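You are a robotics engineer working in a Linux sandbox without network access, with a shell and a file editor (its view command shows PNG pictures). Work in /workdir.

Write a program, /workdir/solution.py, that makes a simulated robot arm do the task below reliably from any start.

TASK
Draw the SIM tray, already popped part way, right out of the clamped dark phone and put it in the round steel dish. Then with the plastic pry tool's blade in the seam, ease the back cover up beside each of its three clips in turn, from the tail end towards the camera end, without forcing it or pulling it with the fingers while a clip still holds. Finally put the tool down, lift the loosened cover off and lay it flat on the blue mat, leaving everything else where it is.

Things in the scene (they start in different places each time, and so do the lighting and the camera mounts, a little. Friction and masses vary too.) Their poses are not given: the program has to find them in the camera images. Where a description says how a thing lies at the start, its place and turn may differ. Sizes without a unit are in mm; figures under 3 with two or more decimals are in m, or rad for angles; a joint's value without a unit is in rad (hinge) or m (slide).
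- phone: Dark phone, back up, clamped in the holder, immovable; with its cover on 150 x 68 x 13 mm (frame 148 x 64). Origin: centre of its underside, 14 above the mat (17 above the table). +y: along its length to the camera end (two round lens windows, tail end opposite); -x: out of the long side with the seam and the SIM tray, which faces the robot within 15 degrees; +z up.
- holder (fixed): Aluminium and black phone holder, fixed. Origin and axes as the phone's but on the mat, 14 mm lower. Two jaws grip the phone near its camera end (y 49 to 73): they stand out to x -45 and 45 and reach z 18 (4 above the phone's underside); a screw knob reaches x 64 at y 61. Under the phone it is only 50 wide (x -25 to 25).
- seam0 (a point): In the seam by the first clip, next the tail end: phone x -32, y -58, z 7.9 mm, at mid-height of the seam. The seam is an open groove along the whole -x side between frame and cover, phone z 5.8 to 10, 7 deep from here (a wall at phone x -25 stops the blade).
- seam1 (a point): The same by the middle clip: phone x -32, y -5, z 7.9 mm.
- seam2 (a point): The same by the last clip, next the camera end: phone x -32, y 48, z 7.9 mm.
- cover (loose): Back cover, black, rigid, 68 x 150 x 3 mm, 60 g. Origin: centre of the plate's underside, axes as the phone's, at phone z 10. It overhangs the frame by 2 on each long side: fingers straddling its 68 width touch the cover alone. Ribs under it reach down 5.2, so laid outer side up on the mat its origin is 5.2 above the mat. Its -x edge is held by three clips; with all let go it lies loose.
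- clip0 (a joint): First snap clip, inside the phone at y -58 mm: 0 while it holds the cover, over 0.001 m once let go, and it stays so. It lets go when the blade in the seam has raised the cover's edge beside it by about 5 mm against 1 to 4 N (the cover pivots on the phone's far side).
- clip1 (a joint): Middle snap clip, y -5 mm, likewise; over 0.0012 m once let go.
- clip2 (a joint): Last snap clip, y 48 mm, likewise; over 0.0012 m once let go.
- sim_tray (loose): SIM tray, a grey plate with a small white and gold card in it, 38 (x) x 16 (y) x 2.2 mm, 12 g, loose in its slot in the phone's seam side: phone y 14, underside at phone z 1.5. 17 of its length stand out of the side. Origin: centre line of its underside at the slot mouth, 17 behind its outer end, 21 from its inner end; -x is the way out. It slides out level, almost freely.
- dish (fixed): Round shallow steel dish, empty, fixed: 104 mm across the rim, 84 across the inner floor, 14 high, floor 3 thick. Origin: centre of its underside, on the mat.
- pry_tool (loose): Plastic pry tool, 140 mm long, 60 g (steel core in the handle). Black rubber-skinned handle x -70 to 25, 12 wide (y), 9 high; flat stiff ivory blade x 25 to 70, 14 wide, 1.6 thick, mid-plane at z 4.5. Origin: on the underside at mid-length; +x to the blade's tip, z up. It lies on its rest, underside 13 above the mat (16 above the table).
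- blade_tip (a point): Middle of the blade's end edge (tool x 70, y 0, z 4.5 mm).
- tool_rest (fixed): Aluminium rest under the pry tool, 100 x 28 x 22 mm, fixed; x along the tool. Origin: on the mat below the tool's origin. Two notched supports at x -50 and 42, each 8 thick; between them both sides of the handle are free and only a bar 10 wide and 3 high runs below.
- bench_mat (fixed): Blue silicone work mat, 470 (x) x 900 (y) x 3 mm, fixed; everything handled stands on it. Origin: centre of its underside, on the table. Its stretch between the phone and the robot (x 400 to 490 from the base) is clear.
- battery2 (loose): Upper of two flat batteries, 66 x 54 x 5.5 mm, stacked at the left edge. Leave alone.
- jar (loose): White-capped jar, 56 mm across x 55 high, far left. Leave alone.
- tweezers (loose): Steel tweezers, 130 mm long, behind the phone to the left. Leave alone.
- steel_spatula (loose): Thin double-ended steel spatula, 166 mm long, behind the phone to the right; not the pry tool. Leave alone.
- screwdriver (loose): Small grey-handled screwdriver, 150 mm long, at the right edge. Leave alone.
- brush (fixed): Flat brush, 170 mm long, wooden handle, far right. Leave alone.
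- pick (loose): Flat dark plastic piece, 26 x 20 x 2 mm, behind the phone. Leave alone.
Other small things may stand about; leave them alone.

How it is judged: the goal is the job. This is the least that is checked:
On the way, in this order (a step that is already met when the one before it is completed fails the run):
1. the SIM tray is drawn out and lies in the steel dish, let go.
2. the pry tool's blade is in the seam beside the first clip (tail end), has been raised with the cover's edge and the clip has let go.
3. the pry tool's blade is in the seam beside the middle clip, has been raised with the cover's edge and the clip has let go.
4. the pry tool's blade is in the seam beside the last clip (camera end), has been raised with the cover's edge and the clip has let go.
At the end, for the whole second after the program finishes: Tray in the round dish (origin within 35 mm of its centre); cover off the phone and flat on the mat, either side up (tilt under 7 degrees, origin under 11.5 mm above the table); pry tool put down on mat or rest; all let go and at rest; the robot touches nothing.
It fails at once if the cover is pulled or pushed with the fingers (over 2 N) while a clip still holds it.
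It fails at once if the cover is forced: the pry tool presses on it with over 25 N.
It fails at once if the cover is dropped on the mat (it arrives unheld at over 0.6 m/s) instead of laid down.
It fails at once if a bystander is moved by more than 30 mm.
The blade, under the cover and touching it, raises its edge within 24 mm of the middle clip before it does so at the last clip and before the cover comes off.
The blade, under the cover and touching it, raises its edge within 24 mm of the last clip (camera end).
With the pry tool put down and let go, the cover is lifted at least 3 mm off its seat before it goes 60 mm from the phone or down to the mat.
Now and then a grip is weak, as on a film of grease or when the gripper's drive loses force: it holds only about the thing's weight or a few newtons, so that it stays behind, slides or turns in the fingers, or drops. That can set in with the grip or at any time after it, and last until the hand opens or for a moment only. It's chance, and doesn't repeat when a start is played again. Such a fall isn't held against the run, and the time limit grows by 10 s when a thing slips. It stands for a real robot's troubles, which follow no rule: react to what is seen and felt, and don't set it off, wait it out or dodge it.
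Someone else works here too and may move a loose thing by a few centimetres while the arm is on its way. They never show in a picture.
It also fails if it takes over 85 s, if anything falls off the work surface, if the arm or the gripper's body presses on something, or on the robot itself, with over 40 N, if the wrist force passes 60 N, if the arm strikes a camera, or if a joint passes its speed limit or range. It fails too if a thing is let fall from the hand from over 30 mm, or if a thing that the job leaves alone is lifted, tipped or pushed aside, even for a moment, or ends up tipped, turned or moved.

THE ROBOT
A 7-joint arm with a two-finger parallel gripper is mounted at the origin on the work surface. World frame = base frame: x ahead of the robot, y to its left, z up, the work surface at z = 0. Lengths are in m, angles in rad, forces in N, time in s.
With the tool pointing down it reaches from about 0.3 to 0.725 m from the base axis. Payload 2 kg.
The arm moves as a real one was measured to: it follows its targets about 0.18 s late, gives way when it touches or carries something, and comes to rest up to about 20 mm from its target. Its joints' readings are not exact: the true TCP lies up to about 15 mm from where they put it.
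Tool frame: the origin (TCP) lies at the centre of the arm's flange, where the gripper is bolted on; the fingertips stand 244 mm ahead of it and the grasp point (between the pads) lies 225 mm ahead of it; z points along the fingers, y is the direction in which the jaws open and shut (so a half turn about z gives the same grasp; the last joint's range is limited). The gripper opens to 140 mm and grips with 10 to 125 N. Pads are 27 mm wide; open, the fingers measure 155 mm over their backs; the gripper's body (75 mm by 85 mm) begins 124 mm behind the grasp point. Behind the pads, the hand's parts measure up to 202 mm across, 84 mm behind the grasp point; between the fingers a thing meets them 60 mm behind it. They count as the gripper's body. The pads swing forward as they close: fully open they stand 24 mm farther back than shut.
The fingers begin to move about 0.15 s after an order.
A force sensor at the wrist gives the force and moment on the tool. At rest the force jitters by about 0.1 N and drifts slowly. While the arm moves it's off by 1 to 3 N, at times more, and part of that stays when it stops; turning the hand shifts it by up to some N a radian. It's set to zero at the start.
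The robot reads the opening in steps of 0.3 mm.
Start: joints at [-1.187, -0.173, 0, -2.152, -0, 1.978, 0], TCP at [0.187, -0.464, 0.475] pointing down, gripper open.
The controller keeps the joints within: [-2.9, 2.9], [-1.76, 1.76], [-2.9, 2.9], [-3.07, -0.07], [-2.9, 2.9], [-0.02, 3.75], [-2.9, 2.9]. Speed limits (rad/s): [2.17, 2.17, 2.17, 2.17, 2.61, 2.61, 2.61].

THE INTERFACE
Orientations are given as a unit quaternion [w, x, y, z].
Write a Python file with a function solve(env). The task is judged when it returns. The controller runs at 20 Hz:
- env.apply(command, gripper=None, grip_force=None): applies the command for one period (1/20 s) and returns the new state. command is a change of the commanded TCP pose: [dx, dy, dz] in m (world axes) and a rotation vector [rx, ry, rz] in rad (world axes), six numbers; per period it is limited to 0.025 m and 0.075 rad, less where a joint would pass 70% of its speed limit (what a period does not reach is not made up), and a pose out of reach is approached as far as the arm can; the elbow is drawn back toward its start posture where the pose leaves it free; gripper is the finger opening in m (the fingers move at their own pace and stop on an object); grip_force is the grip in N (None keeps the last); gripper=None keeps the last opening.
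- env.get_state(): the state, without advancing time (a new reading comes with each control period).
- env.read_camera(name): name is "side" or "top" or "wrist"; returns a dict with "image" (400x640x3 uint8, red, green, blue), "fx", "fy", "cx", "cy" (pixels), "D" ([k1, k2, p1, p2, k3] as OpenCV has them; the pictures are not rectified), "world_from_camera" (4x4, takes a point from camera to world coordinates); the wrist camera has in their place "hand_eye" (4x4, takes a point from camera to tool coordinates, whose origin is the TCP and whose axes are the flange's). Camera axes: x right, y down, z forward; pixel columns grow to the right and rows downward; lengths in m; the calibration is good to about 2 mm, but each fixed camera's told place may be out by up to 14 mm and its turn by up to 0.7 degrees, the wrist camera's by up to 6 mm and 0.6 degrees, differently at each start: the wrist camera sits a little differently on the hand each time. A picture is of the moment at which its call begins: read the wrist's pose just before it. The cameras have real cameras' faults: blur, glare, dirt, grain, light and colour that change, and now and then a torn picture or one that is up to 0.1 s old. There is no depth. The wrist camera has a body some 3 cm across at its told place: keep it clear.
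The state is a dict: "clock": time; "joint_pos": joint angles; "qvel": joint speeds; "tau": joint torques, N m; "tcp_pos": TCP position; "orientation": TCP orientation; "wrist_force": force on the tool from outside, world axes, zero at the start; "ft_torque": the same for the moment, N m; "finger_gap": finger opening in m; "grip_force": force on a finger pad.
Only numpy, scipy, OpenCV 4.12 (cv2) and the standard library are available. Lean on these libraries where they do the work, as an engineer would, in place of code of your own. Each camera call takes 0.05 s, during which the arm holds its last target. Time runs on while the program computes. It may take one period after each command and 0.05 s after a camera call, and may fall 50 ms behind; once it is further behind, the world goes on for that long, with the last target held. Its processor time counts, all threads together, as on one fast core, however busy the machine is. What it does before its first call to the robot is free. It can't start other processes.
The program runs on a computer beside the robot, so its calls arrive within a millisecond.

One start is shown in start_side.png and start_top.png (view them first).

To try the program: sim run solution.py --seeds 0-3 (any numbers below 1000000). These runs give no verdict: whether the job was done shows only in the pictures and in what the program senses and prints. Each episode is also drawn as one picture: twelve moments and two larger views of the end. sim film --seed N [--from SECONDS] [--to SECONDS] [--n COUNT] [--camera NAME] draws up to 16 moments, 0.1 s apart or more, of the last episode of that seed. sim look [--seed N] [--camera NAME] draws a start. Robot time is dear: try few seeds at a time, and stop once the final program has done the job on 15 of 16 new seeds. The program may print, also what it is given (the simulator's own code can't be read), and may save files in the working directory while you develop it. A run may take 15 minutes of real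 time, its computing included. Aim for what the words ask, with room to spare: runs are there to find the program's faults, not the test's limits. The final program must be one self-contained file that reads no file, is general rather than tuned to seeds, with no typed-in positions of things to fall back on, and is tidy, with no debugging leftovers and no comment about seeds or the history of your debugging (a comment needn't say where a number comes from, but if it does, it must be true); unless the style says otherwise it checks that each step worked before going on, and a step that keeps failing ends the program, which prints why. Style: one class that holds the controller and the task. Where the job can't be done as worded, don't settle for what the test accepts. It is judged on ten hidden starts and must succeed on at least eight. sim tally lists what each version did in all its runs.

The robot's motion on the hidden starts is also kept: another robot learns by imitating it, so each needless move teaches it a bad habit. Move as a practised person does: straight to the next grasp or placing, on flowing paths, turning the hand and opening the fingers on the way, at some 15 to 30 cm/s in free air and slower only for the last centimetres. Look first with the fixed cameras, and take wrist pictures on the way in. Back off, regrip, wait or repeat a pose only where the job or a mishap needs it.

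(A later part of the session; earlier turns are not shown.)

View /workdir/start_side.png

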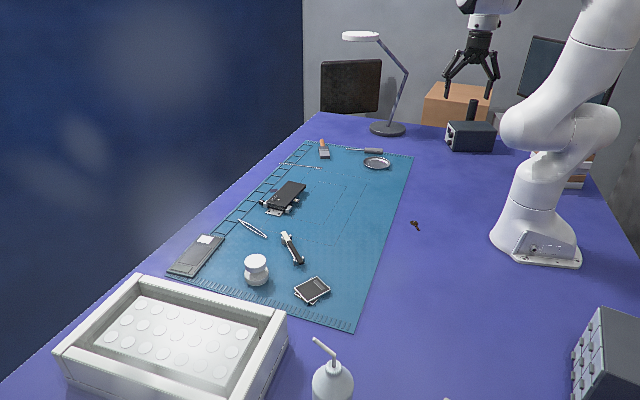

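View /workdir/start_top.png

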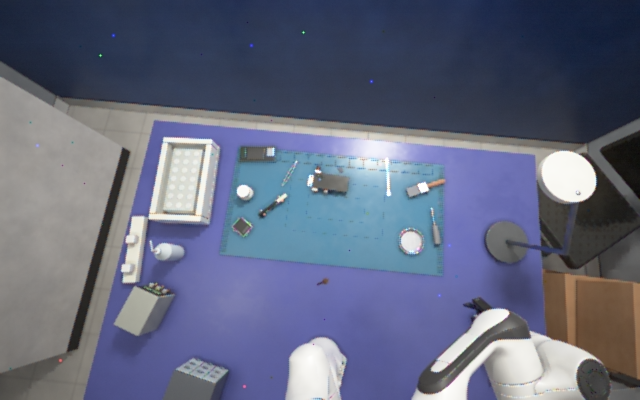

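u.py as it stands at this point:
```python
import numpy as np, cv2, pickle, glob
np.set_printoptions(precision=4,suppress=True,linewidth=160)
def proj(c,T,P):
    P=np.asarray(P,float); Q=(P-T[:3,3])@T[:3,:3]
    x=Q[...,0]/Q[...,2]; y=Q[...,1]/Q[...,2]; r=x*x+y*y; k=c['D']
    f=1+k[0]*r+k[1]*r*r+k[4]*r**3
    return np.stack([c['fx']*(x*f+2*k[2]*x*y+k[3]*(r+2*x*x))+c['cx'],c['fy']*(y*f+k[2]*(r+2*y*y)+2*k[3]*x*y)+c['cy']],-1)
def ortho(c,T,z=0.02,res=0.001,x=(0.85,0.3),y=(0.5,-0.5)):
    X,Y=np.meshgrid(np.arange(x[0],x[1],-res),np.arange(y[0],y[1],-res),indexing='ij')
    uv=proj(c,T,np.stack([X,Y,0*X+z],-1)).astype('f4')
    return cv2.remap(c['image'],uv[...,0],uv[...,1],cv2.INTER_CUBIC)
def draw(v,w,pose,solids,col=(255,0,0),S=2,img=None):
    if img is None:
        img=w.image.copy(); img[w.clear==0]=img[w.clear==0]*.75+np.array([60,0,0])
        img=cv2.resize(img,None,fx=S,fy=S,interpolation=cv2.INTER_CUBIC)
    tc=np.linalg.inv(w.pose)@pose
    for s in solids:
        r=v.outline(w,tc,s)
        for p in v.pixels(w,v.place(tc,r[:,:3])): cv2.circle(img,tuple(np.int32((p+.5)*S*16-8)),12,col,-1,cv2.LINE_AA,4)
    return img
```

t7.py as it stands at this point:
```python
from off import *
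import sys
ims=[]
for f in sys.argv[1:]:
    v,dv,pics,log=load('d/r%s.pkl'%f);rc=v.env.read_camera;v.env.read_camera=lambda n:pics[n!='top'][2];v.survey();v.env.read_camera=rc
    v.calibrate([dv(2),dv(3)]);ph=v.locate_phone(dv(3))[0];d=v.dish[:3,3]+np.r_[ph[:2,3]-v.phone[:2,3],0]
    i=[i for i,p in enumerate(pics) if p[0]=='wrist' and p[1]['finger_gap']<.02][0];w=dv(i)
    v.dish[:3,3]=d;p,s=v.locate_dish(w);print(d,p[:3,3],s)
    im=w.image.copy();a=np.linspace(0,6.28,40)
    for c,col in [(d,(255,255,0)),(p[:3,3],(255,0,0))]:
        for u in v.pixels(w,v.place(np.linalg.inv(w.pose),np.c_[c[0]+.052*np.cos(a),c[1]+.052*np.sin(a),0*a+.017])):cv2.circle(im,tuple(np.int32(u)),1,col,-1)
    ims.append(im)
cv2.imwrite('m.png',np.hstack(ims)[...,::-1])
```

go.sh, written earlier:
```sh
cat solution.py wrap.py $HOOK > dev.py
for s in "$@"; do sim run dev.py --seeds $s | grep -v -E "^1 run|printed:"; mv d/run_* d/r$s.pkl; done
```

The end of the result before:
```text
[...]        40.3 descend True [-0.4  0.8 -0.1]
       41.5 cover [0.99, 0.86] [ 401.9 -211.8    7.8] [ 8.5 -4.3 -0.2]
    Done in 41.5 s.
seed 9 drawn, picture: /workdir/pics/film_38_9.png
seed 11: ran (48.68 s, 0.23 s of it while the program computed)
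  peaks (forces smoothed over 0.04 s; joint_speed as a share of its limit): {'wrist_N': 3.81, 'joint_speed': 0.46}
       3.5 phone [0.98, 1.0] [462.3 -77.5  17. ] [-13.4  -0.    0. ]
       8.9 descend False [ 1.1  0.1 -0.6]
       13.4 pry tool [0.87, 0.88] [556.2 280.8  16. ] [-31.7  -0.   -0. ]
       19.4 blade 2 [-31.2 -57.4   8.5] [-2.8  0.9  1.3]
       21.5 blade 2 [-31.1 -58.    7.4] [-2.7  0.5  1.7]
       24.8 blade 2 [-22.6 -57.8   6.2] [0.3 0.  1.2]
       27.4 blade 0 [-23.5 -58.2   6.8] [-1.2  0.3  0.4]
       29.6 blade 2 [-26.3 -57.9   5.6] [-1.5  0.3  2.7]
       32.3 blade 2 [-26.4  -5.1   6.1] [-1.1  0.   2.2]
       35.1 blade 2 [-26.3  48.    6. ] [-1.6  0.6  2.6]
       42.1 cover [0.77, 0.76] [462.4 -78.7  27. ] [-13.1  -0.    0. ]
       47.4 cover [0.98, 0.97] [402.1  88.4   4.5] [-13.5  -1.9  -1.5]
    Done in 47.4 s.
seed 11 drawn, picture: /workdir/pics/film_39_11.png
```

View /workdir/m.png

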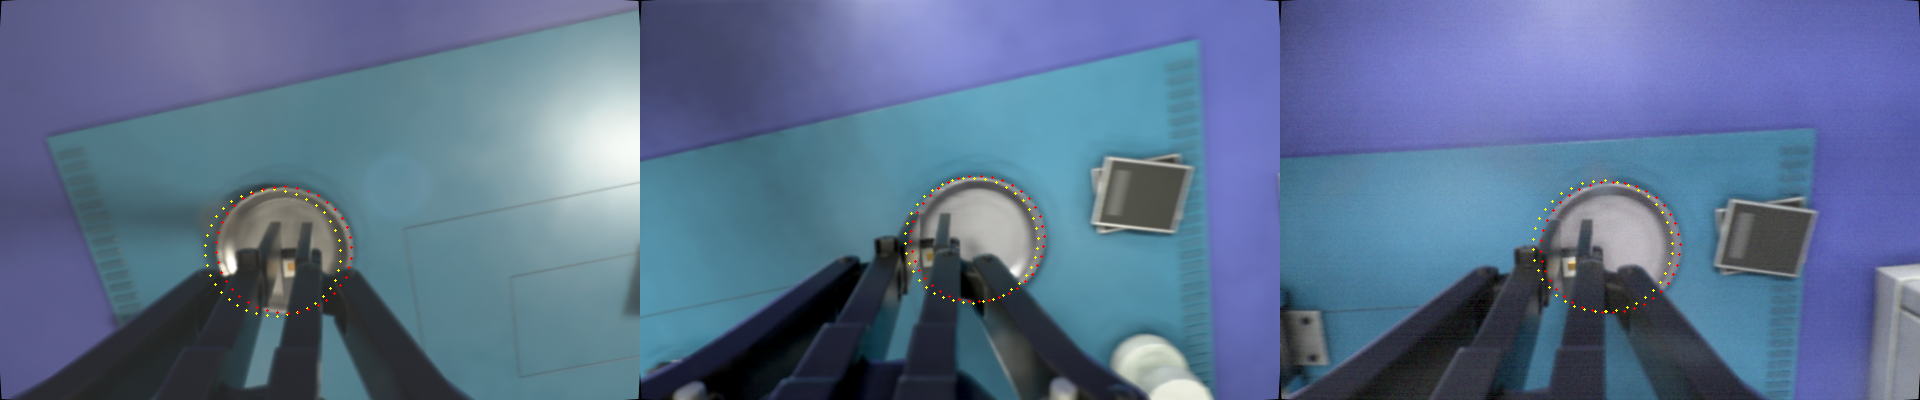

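```bash
cd /workdir; python3 -c "
from u import *
log,pics=pickle.load(open('d/r9.pkl','rb'))
for s,c,g in log:
  if 4.7<s['clock']<5.7: print('%.2f'%s['clock'],g,s['finger_gap'],round(s['grip_force'],1),np.round(s['wrist_force'],1),np.round(s['tcp_pos']*1e3,1))
"
cat > hk_diag.py <<'E'
_es=PhoneOpener.enter_seam;_cb=Dev.correct_blade;_gr=PhoneOpener.grasp
def inhand(s,tag):
    v=s.look();h=s.here();p=s.pose(h[:3],*h[3:])@s.tool_in_hand
    q,a=s.fit(v,p,s.TOOL_SHAPE,s.LEVEL);print('   inhand',tag,np.round(s.local(p,q[:3,3]),1),round(a,2))
def es(s,y): inhand(s,'grasp');_es(s,y)
def cb(s,a,t):
    _cb(s,a,t)
    if a==0:
        inhand(s,'wall');v=s.look();q,ag=s.fit(v,s.phone,s.PHONE_SHAPE,s.LEVEL);print('   phone',np.round(s.local(s.phone,q[:3,3]),1),round(ag,2))
        s.aim(s.blade_spot(-45,-58,8),.6);s.run();s.held=None;raise KeyError
Dev.enter_seam=es;Dev.correct_blade=cb
def mt(s): s.gap=.03
Dev.move_tray=mt
E
HOOK=hk_diag.py bash go.sh 11 5 2>&1 | grep -E "inhand|phone|blade|pry tool"
```

```text
4.72 0.03 0.030132 0.0 [ 0.1 -0.3  0. ] [ 447.8 -108.   258.9]
4.78 0.03 0.030132 0.0 [ 0.  -0.1  0. ] [ 447.8 -107.3  258.8]
4.83 0.0 0.030132 0.0 [ 0.   0.5 -0. ] [ 447.8 -106.7  258.7]
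4.88 0.0 0.030132 0.0 [-0.2  0.7 -0.1] [ 447.8 -106.5  258.6]
4.92 0.0 0.030132 0.0 [-0.3  0.6  0.1] [ 447.7 -106.8  258.6]
4.97 0.0 0.020088 0.0 [-0.3  0.  -0.2] [ 447.6 -107.3  258.6]
5.03 0.0 0.013392000000000001 20.3 [-0.3  0.7  0.2] [ 447.5 -107.7  258.6]
5.08 0.0 0.013392000000000001 20.2 [-0.5  0.4  0.1] [ 447.5 -107.5  258.6]
5.12 0.0 0.013392000000000001 20.2 [-0.3  0.2  0.1] [ 447.6 -107.1  258.6]
5.17 0.0 0.013392000000000001 20.1 [-0.2  0.2  0.1] [ 447.7 -106.9  258.6]
5.22 0.0 0.013392000000000001 19.4 [ 0.2  1.2 -0.1] [ 447.5 -107.   258.5]
5.28 0.0 0.015066 5.8 [ 0.2  0.6 -0.1] [ 446.9 -107.2  258.2]
5.33 0.0 0.015345000000000001 3.1 [ 0.5  0.2 -0.4] [ 446.  -107.7  258. ]
5.38 0.0 0.015624 2.6 [ 0.3  0.6 -0.3] [ 444.6 -108.3  257.8]
5.42 0.0 0.015624 2.4 [ 0.9  0.5 -0.4] [ 442.7 -108.9  257.7]
5.47 0.0 0.015624 1.4 [-0.2  0.1 -0.2] [ 440.3 -109.5  257.7]
5.53 0.0 0.011718000000000001 1.0 [-0.5  1.4  1.4] [ 437.3 -110.1  257.8]
5.58 0.0 0.000558 0.0 [0.2 0.1 0. ] [ 433.9 -110.5  257.8]
5.62 0.0 0.0 0.0 [-0.3  0.2  0.2] [ 430.4 -110.9  258. ]
5.67 0.0 0.0 0.0 [-0.7 -0.7 -0.4] [ 427.1 -111.3  258.3]
       3.5 phone [1.0, 0.97] [462.3 -77.5  17. ] [-13.4  -0.    0. ]
       6.3 pry tool [0.87, 0.88] [556.1 280.8  16. ] [-31.7  -0.   -0. ]
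       inhand grasp [-1.5  0.5 -0. ] 0.6
       12.3 blade 2 [-31.3 -57.5   8.4] [-2.2  0.   1.1]
       14.4 blade 2 [-31.2 -57.9   7.4] [-2.8  0.3  1.4]
       17.8 blade 2 [-22.5 -57.8   6.2] [ 0.  -0.3  1.2]
       20.4 blade 0 [-23.6 -58.1   6.7] [-1.6 -0.1  0.5]
       inhand wall [-1.9  0.1 -0. ] 0.55
       phone [-0.  2.  0.] 0.28
        def es(s,y): inhand(s,'grasp');_es(s,y)
        self.correct_blade(0, self.WALL_X + self.GIVE)
        s.aim(s.blade_spot(-45,-58,8),.6);s.run();s.held=None;raise KeyError
       4.4 phone [0.98, 1.0] [658.1   9.1  17. ] [-5.6 -0.  -0. ]
       7.3 pry tool [0.95, 0.95] [ 436.9 -345.1   16. ] [28.5 -0.  -0. ]
       inhand grasp [1.4 0.  0. ] 0.55
       12.8 blade 0 [-27.6 -58.9   6.5] [-2.2  0.1  1.2]
       inhand wall [ 1.3  0.1 -0. ] 0.6
       phone [-0.   1.4  0. ] 0.28
        def es(s,y): inhand(s,'grasp');_es(s,y)
        self.correct_blade(0, self.WALL_X + self.GIVE)
        s.aim(s.blade_spot(-45,-58,8),.6);s.run();s.held=None;raise KeyError
```

```bash
cd /workdir; python3 -c "
from u import *
log,pics=pickle.load(open('d/r7.pkl','rb'))
for s,c,g in log:
  if 8.2<s['clock']<9.4 or 35.3<s['clock']<36.5: print('%.2f'%s['clock'],g,round(s['grip_force'],1),np.round(s['wrist_force'],1),np.round(s['tcp_pos']*1e3-[0,0,244],1))
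"; sim film --seed 7 --from 8 --to 10.5 --n 6 --camera wrist; python3 t7.py 7 9 11
```

View /workdir/pics/part_7_0.png

```text
8.21 0.0 20.1 [ 0.1  0.8 -0.2] [468.9 253.   39.2]
8.26 0.0 20.1 [-0.2 -0.3  0.2] [468.7 254.3  38.5]
8.31 0.0 20.1 [ 0.3  0.4 -0.3] [467.9 255.   37.7]
8.36 0.0 20.1 [ 0.7  0.1 -0.5] [466.6 255.3  36.5]
8.41 0.0 20.1 [-0.7  1.2  0.2] [464.9 255.3  34.6]
8.46 0.0 20.1 [-0.   0.9 -0.1] [463.  254.7  32. ]
8.51 0.0 20.1 [-0.7  0.4  0.3] [461.3 253.9  28.8]
8.56 0.0 20.1 [-0.3  0.6 -0.6] [459.9 253.2  25.5]
8.61 0.0 20.1 [-0.7  0.  -0. ] [459.  252.8  22.2]
8.66 0.0 20.1 [-0.1  0.3 -0.4] [458.7 253.   19.3]
8.71 0.0 20.1 [ 0.5 -0.1 -1. ] [458.8 253.4  16.7]
8.76 0.0 20.3 [ 0.2 -0.1  0.8] [459.1 253.6  14.6]
8.81 0.0 20.6 [0.1 0.3 0.7] [459.4 253.5  12.9]
8.86 0.0 20.7 [0.8 0.5 0.9] [459.6 253.3  11.5]
8.91 0.0 21.1 [1.  0.1 1.3] [459.8 253.1  10.5]
8.96 0.0 21.4 [0.5 0.2 2.8] [459.9 253.1  10. ]
9.01 0.0 21.1 [ 0.3 -0.2  3.1] [459.9 253.2   9.9]
9.06 0.0 21.0 [ 0.2 -0.2  2.9] [459.9 253.2   9.9]
9.11 0.0 21.4 [-0.   0.2  3.2] [459.9 253.3   9.9]
9.16 0.0 21.6 [ 0.2 -0.1  3.8] [459.8 253.4   9.8]
9.21 0.0 21.7 [-0.3 -0.1  3.8] [459.8 253.5   9.8]
9.26 0.03 21.6 [-0.2 -0.1  3.7] [459.8 253.6   9.8]
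9.31 0.03 21.5 [-0.4  0.   3.3] [459.8 253.6   9.8]
9.36 0.03 21.2 [-0.4  0.8  1.9] [459.8 253.6   9.9]
35.31 0.052000000000000005 25.2 [-2.   0.1  0. ] [458.9  72.5  31.2]
35.36 0.052000000000000005 25.2 [-0.6 -0.4 -0.7] [452.5  72.4  27.7]
35.41 0.052000000000000005 25.2 [-0.7 -0.9 -0.5] [447.8  72.1  24. ]
35.46 0.052000000000000005 25.2 [-0.8 -0.2 -1.4] [445.1  71.8  20.5]
35.51 0.052000000000000005 25.2 [-1.4 -0.6 -1. ] [443.8  71.6  17.6]
35.56 0.052000000000000005 25.2 [-0.2 -0.  -0.9] [443.7  71.6  15.5]
35.61 0.052000000000000005 25.2 [-0.1  0.2 -0.8] [444.1  71.7  14.1]
35.66 0.052000000000000005 25.2 [-0.3  0.1 -0.5] [444.8  71.8  13.2]
35.71 0.052000000000000005 25.2 [-0.3 -0.1 -0.7] [445.4  72.   12.5]
35.76 0.052000000000000005 25.2 [ 0.   0.1 -0.9] [445.8  72.   11.8]
35.81 0.052000000000000005 25.2 [-0.3 -0.  -1. ] [445.8  72.   11.1]
35.86 0.052000000000000005 25.2 [-0.5 -0.2 -0.3] [445.8  72.   10.3]
35.91 0.052000000000000005 25.2 [-0.4 -0.4 -0.4] [446.   72.1   9.4]
35.96 0.052000000000000005 25.2 [-0.1  0.1 -0.5] [446.2  72.1   8.2]
36.01 0.052000000000000005 25.2 [-0.5 -0.1 -1.1] [446.3  72.1   6.7]
36.06 0.052000000000000005 25.2 [-0.5  0.2 -1.2] [446.4  72.    5. ]
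36.11 0.052000000000000005 26.1 [-3.4 -0.7  7.7] [446.6  72.    4.2]
36.16 0.084 25.4 [-0.1 -0.6  1.7] [447.   72.    4.4]
36.21 0.084 25.4 [-0.6 -0.3  1.6] [447.   72.    4.4]
36.26 0.084 25.4 [-0.3  0.1  1.5] [447.   72.    4.4]
36.31 0.084 0.0 [-0.4 -0.4  0.4] [447.   71.8   4.4]
36.36 0.084 0.0 [ 0.1  0.  -0. ] [447.1  71.6   4.4]
36.41 0.084 0.0 [ 0.  -0.1 -0.1] [447.1  71.4   4.4]
36.46 0.084 0.0 [-0.1 -0.4 -0. ] [447.1  71.4   4.4]
picture: /workdir/pics/part_1_7.png
[0.4872 0.2529 0.003 ] [0.4768 0.2516 0.003 ] 0.4325699745547074
[ 0.5628 -0.2641  0.003 ] [ 0.5416 -0.2543  0.003 ] 0.22486772486772488
[ 0.5061 -0.3334  0.003 ] [ 0.4761 -0.3634  0.003 ] 0.0
```

```text
The path /workdir/pics/part_7_0.png does not exist. Please provide a valid path.
```

View /workdir/pics/part_1_7.png

View /workdir/m.png

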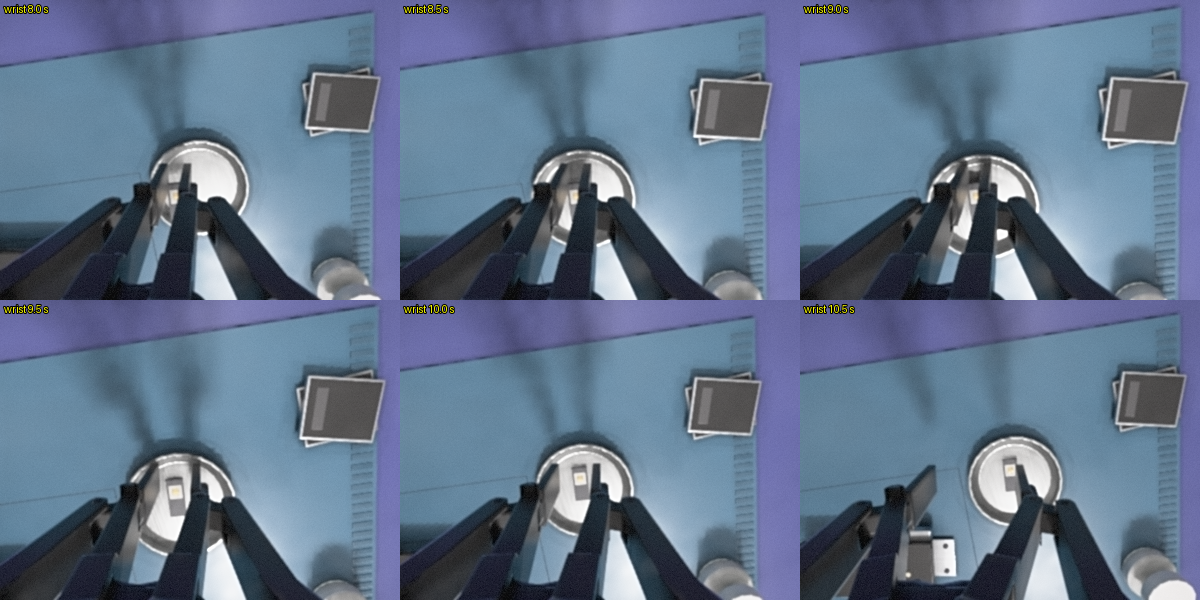

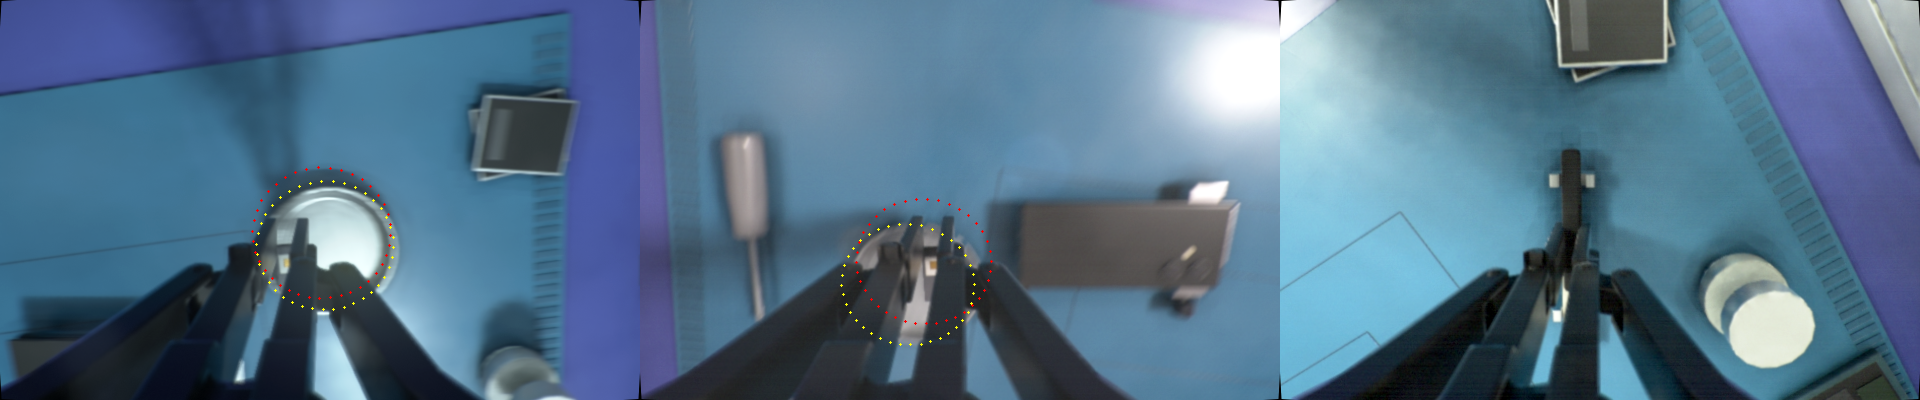

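```bash
cd /workdir; python3 -c "
from u import *
log,pics=pickle.load(open('d/r7.pkl','rb'))
for s,c,g in log:
  if 33<s['clock']<35.2: print('%.2f'%s['clock'],g,s['finger_gap'],round(s['grip_force'],1),np.round(s['wrist_force'],1),np.round(s['tcp_pos']*1e3-[0,0,244],1))
"; sim film --seed 7 --from 33.2 --to 37.2 --n 9 --camera wrist
```

View /workdir/pics/part_2_7.png

```text
33.01 0.082 0.082026 0.0 [-0.3  0.2  0. ] [561.8  69.7  42.3]
33.06 0.082 0.082026 0.0 [-0.2  0.4  0.1] [561.9  69.8  37.5]
33.11 0.082 0.082026 0.0 [0.5 0.1 0.2] [562.2  69.8  33.1]
33.16 0.082 0.082026 0.0 [ 0.3 -0.5  0. ] [562.3  69.9  29.2]
33.21 0.082 0.082026 0.0 [-0.2 -0.4 -0.6] [562.4  69.9  25.9]
33.26 0.082 0.082026 0.0 [ 0.1 -0.3 -0.7] [562.4  69.9  23.2]
33.31 0.082 0.082026 0.0 [ 0.3 -0.4 -1. ] [562.4  69.8  21.4]
33.36 0.082 0.082026 0.0 [ 0.5 -0.3 -0.8] [562.4  69.8  20.2]
33.41 0.082 0.082026 0.0 [ 0.4 -0.3 -0.4] [562.5  69.7  19.6]
33.46 0.082 0.082026 0.0 [ 0.3 -0.2 -0.2] [562.4  69.7  19.4]
33.51 0.082 0.082026 0.0 [ 0.2 -0.2 -0. ] [562.3  69.8  19.3]
33.56 0.082 0.082026 0.0 [ 0.1 -0.2 -0.2] [562.3  69.8  19.3]
33.61 0.052000000000000005 0.082026 0.0 [ 0.1 -0.3 -0. ] [562.4  69.9  19.3]
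33.66 0.052000000000000005 0.082026 0.0 [-0.1 -0.2 -0.2] [562.4  70.   19.4]
33.71 0.052000000000000005 0.082026 0.0 [-0.  -0.2 -0.1] [562.4  70.   19.4]
33.76 0.052000000000000005 0.071982 0.0 [-0.  -0.2 -0.1] [562.4  69.9  19.4]
33.81 0.052000000000000005 0.066681 20.6 [-0.6 -0.8  0.6] [562.5  69.9  19.9]
33.86 0.052000000000000005 0.066681 20.6 [-0.2 -0.4  0. ] [562.5  69.8  20.3]
33.91 0.052000000000000005 0.066681 20.6 [ 0.2  0.  -0.5] [562.5  69.9  20.3]
33.96 0.052000000000000005 0.066681 20.6 [-0.3  0.  -1. ] [562.3  69.9  20.1]
34.01 0.052000000000000005 0.066681 20.6 [ 0.   0.4 -0.4] [562.3  69.9  20.1]
34.06 0.052000000000000005 0.066681 20.6 [ 0.1  0.3 -0.8] [562.3  69.9  20.2]
34.11 0.052000000000000005 0.066681 20.6 [-0.2  0.6 -0.5] [562.3  69.9  20.5]
34.16 0.052000000000000005 0.066681 20.6 [-0.2  0.2 -0.5] [562.3  69.9  21. ]
34.21 0.052000000000000005 0.06723900000000001 10.3 [-0.6  0.  -0.8] [562.2  69.9  21.9]
34.26 0.052000000000000005 0.067518 4.6 [-0.6 -0.1 -0.4] [562.3  69.7  23.2]
34.31 0.052000000000000005 0.065844 25.1 [-0.6  0.6 -2.8] [562.5  69.6  25.2]
34.36 0.052000000000000005 0.065844 25.2 [ 0.  -0.2 -0.7] [562.4  69.7  27.1]
34.41 0.052000000000000005 0.065844 25.2 [ 0.1  0.2 -0.7] [562.4  69.7  29.3]
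34.46 0.052000000000000005 0.065844 25.2 [ 0.1 -0.6 -0.9] [562.4  69.7  31.7]
34.51 0.052000000000000005 0.065844 25.2 [ 0.3 -0.1 -0.1] [562.3  69.5  33.9]
34.56 0.052000000000000005 0.065844 25.2 [-0.1  0.1 -0.1] [562.1  69.4  35.9]
34.61 0.052000000000000005 0.065844 25.2 [ 0.1 -0.1 -0. ] [561.8  69.3  37.6]
34.66 0.052000000000000005 0.065844 25.2 [ 1.2 -0.5  0.1] [561.1  69.4  38.7]
34.71 0.052000000000000005 0.065844 25.2 [ 1.6  0.1 -0.1] [559.3  69.6  39.1]
34.76 0.052000000000000005 0.065844 25.2 [1.2 0.1 0.5] [556.3  70.   38.8]
34.81 0.052000000000000005 0.065844 25.2 [ 0.4 -0.7 -0.4] [551.8  70.4  38.1]
34.86 0.052000000000000005 0.065844 25.2 [ 1.5  0.4 -1.7] [545.7  70.9  37.2]
34.91 0.052000000000000005 0.065844 25.2 [ 1.8  0.5 -0.7] [538.1  71.4  36.6]
34.96 0.052000000000000005 0.065844 25.2 [0.4 0.3 0.3] [529.3  71.8  36.4]
35.01 0.052000000000000005 0.065844 25.2 [0.4 0.7 0.4] [519.4  72.2  36.8]
35.06 0.052000000000000005 0.065844 25.2 [1.5 0.2 0.3] [508.8  72.6  37.3]
35.11 0.052000000000000005 0.065844 25.2 [-0.   0.1  1.2] [497.9  72.8  37.7]
35.16 0.052000000000000005 0.065844 25.2 [ 0.8 -1.1  0.1] [486.9  72.8  37.4]
picture: /workdir/pics/part_2_7.png
```

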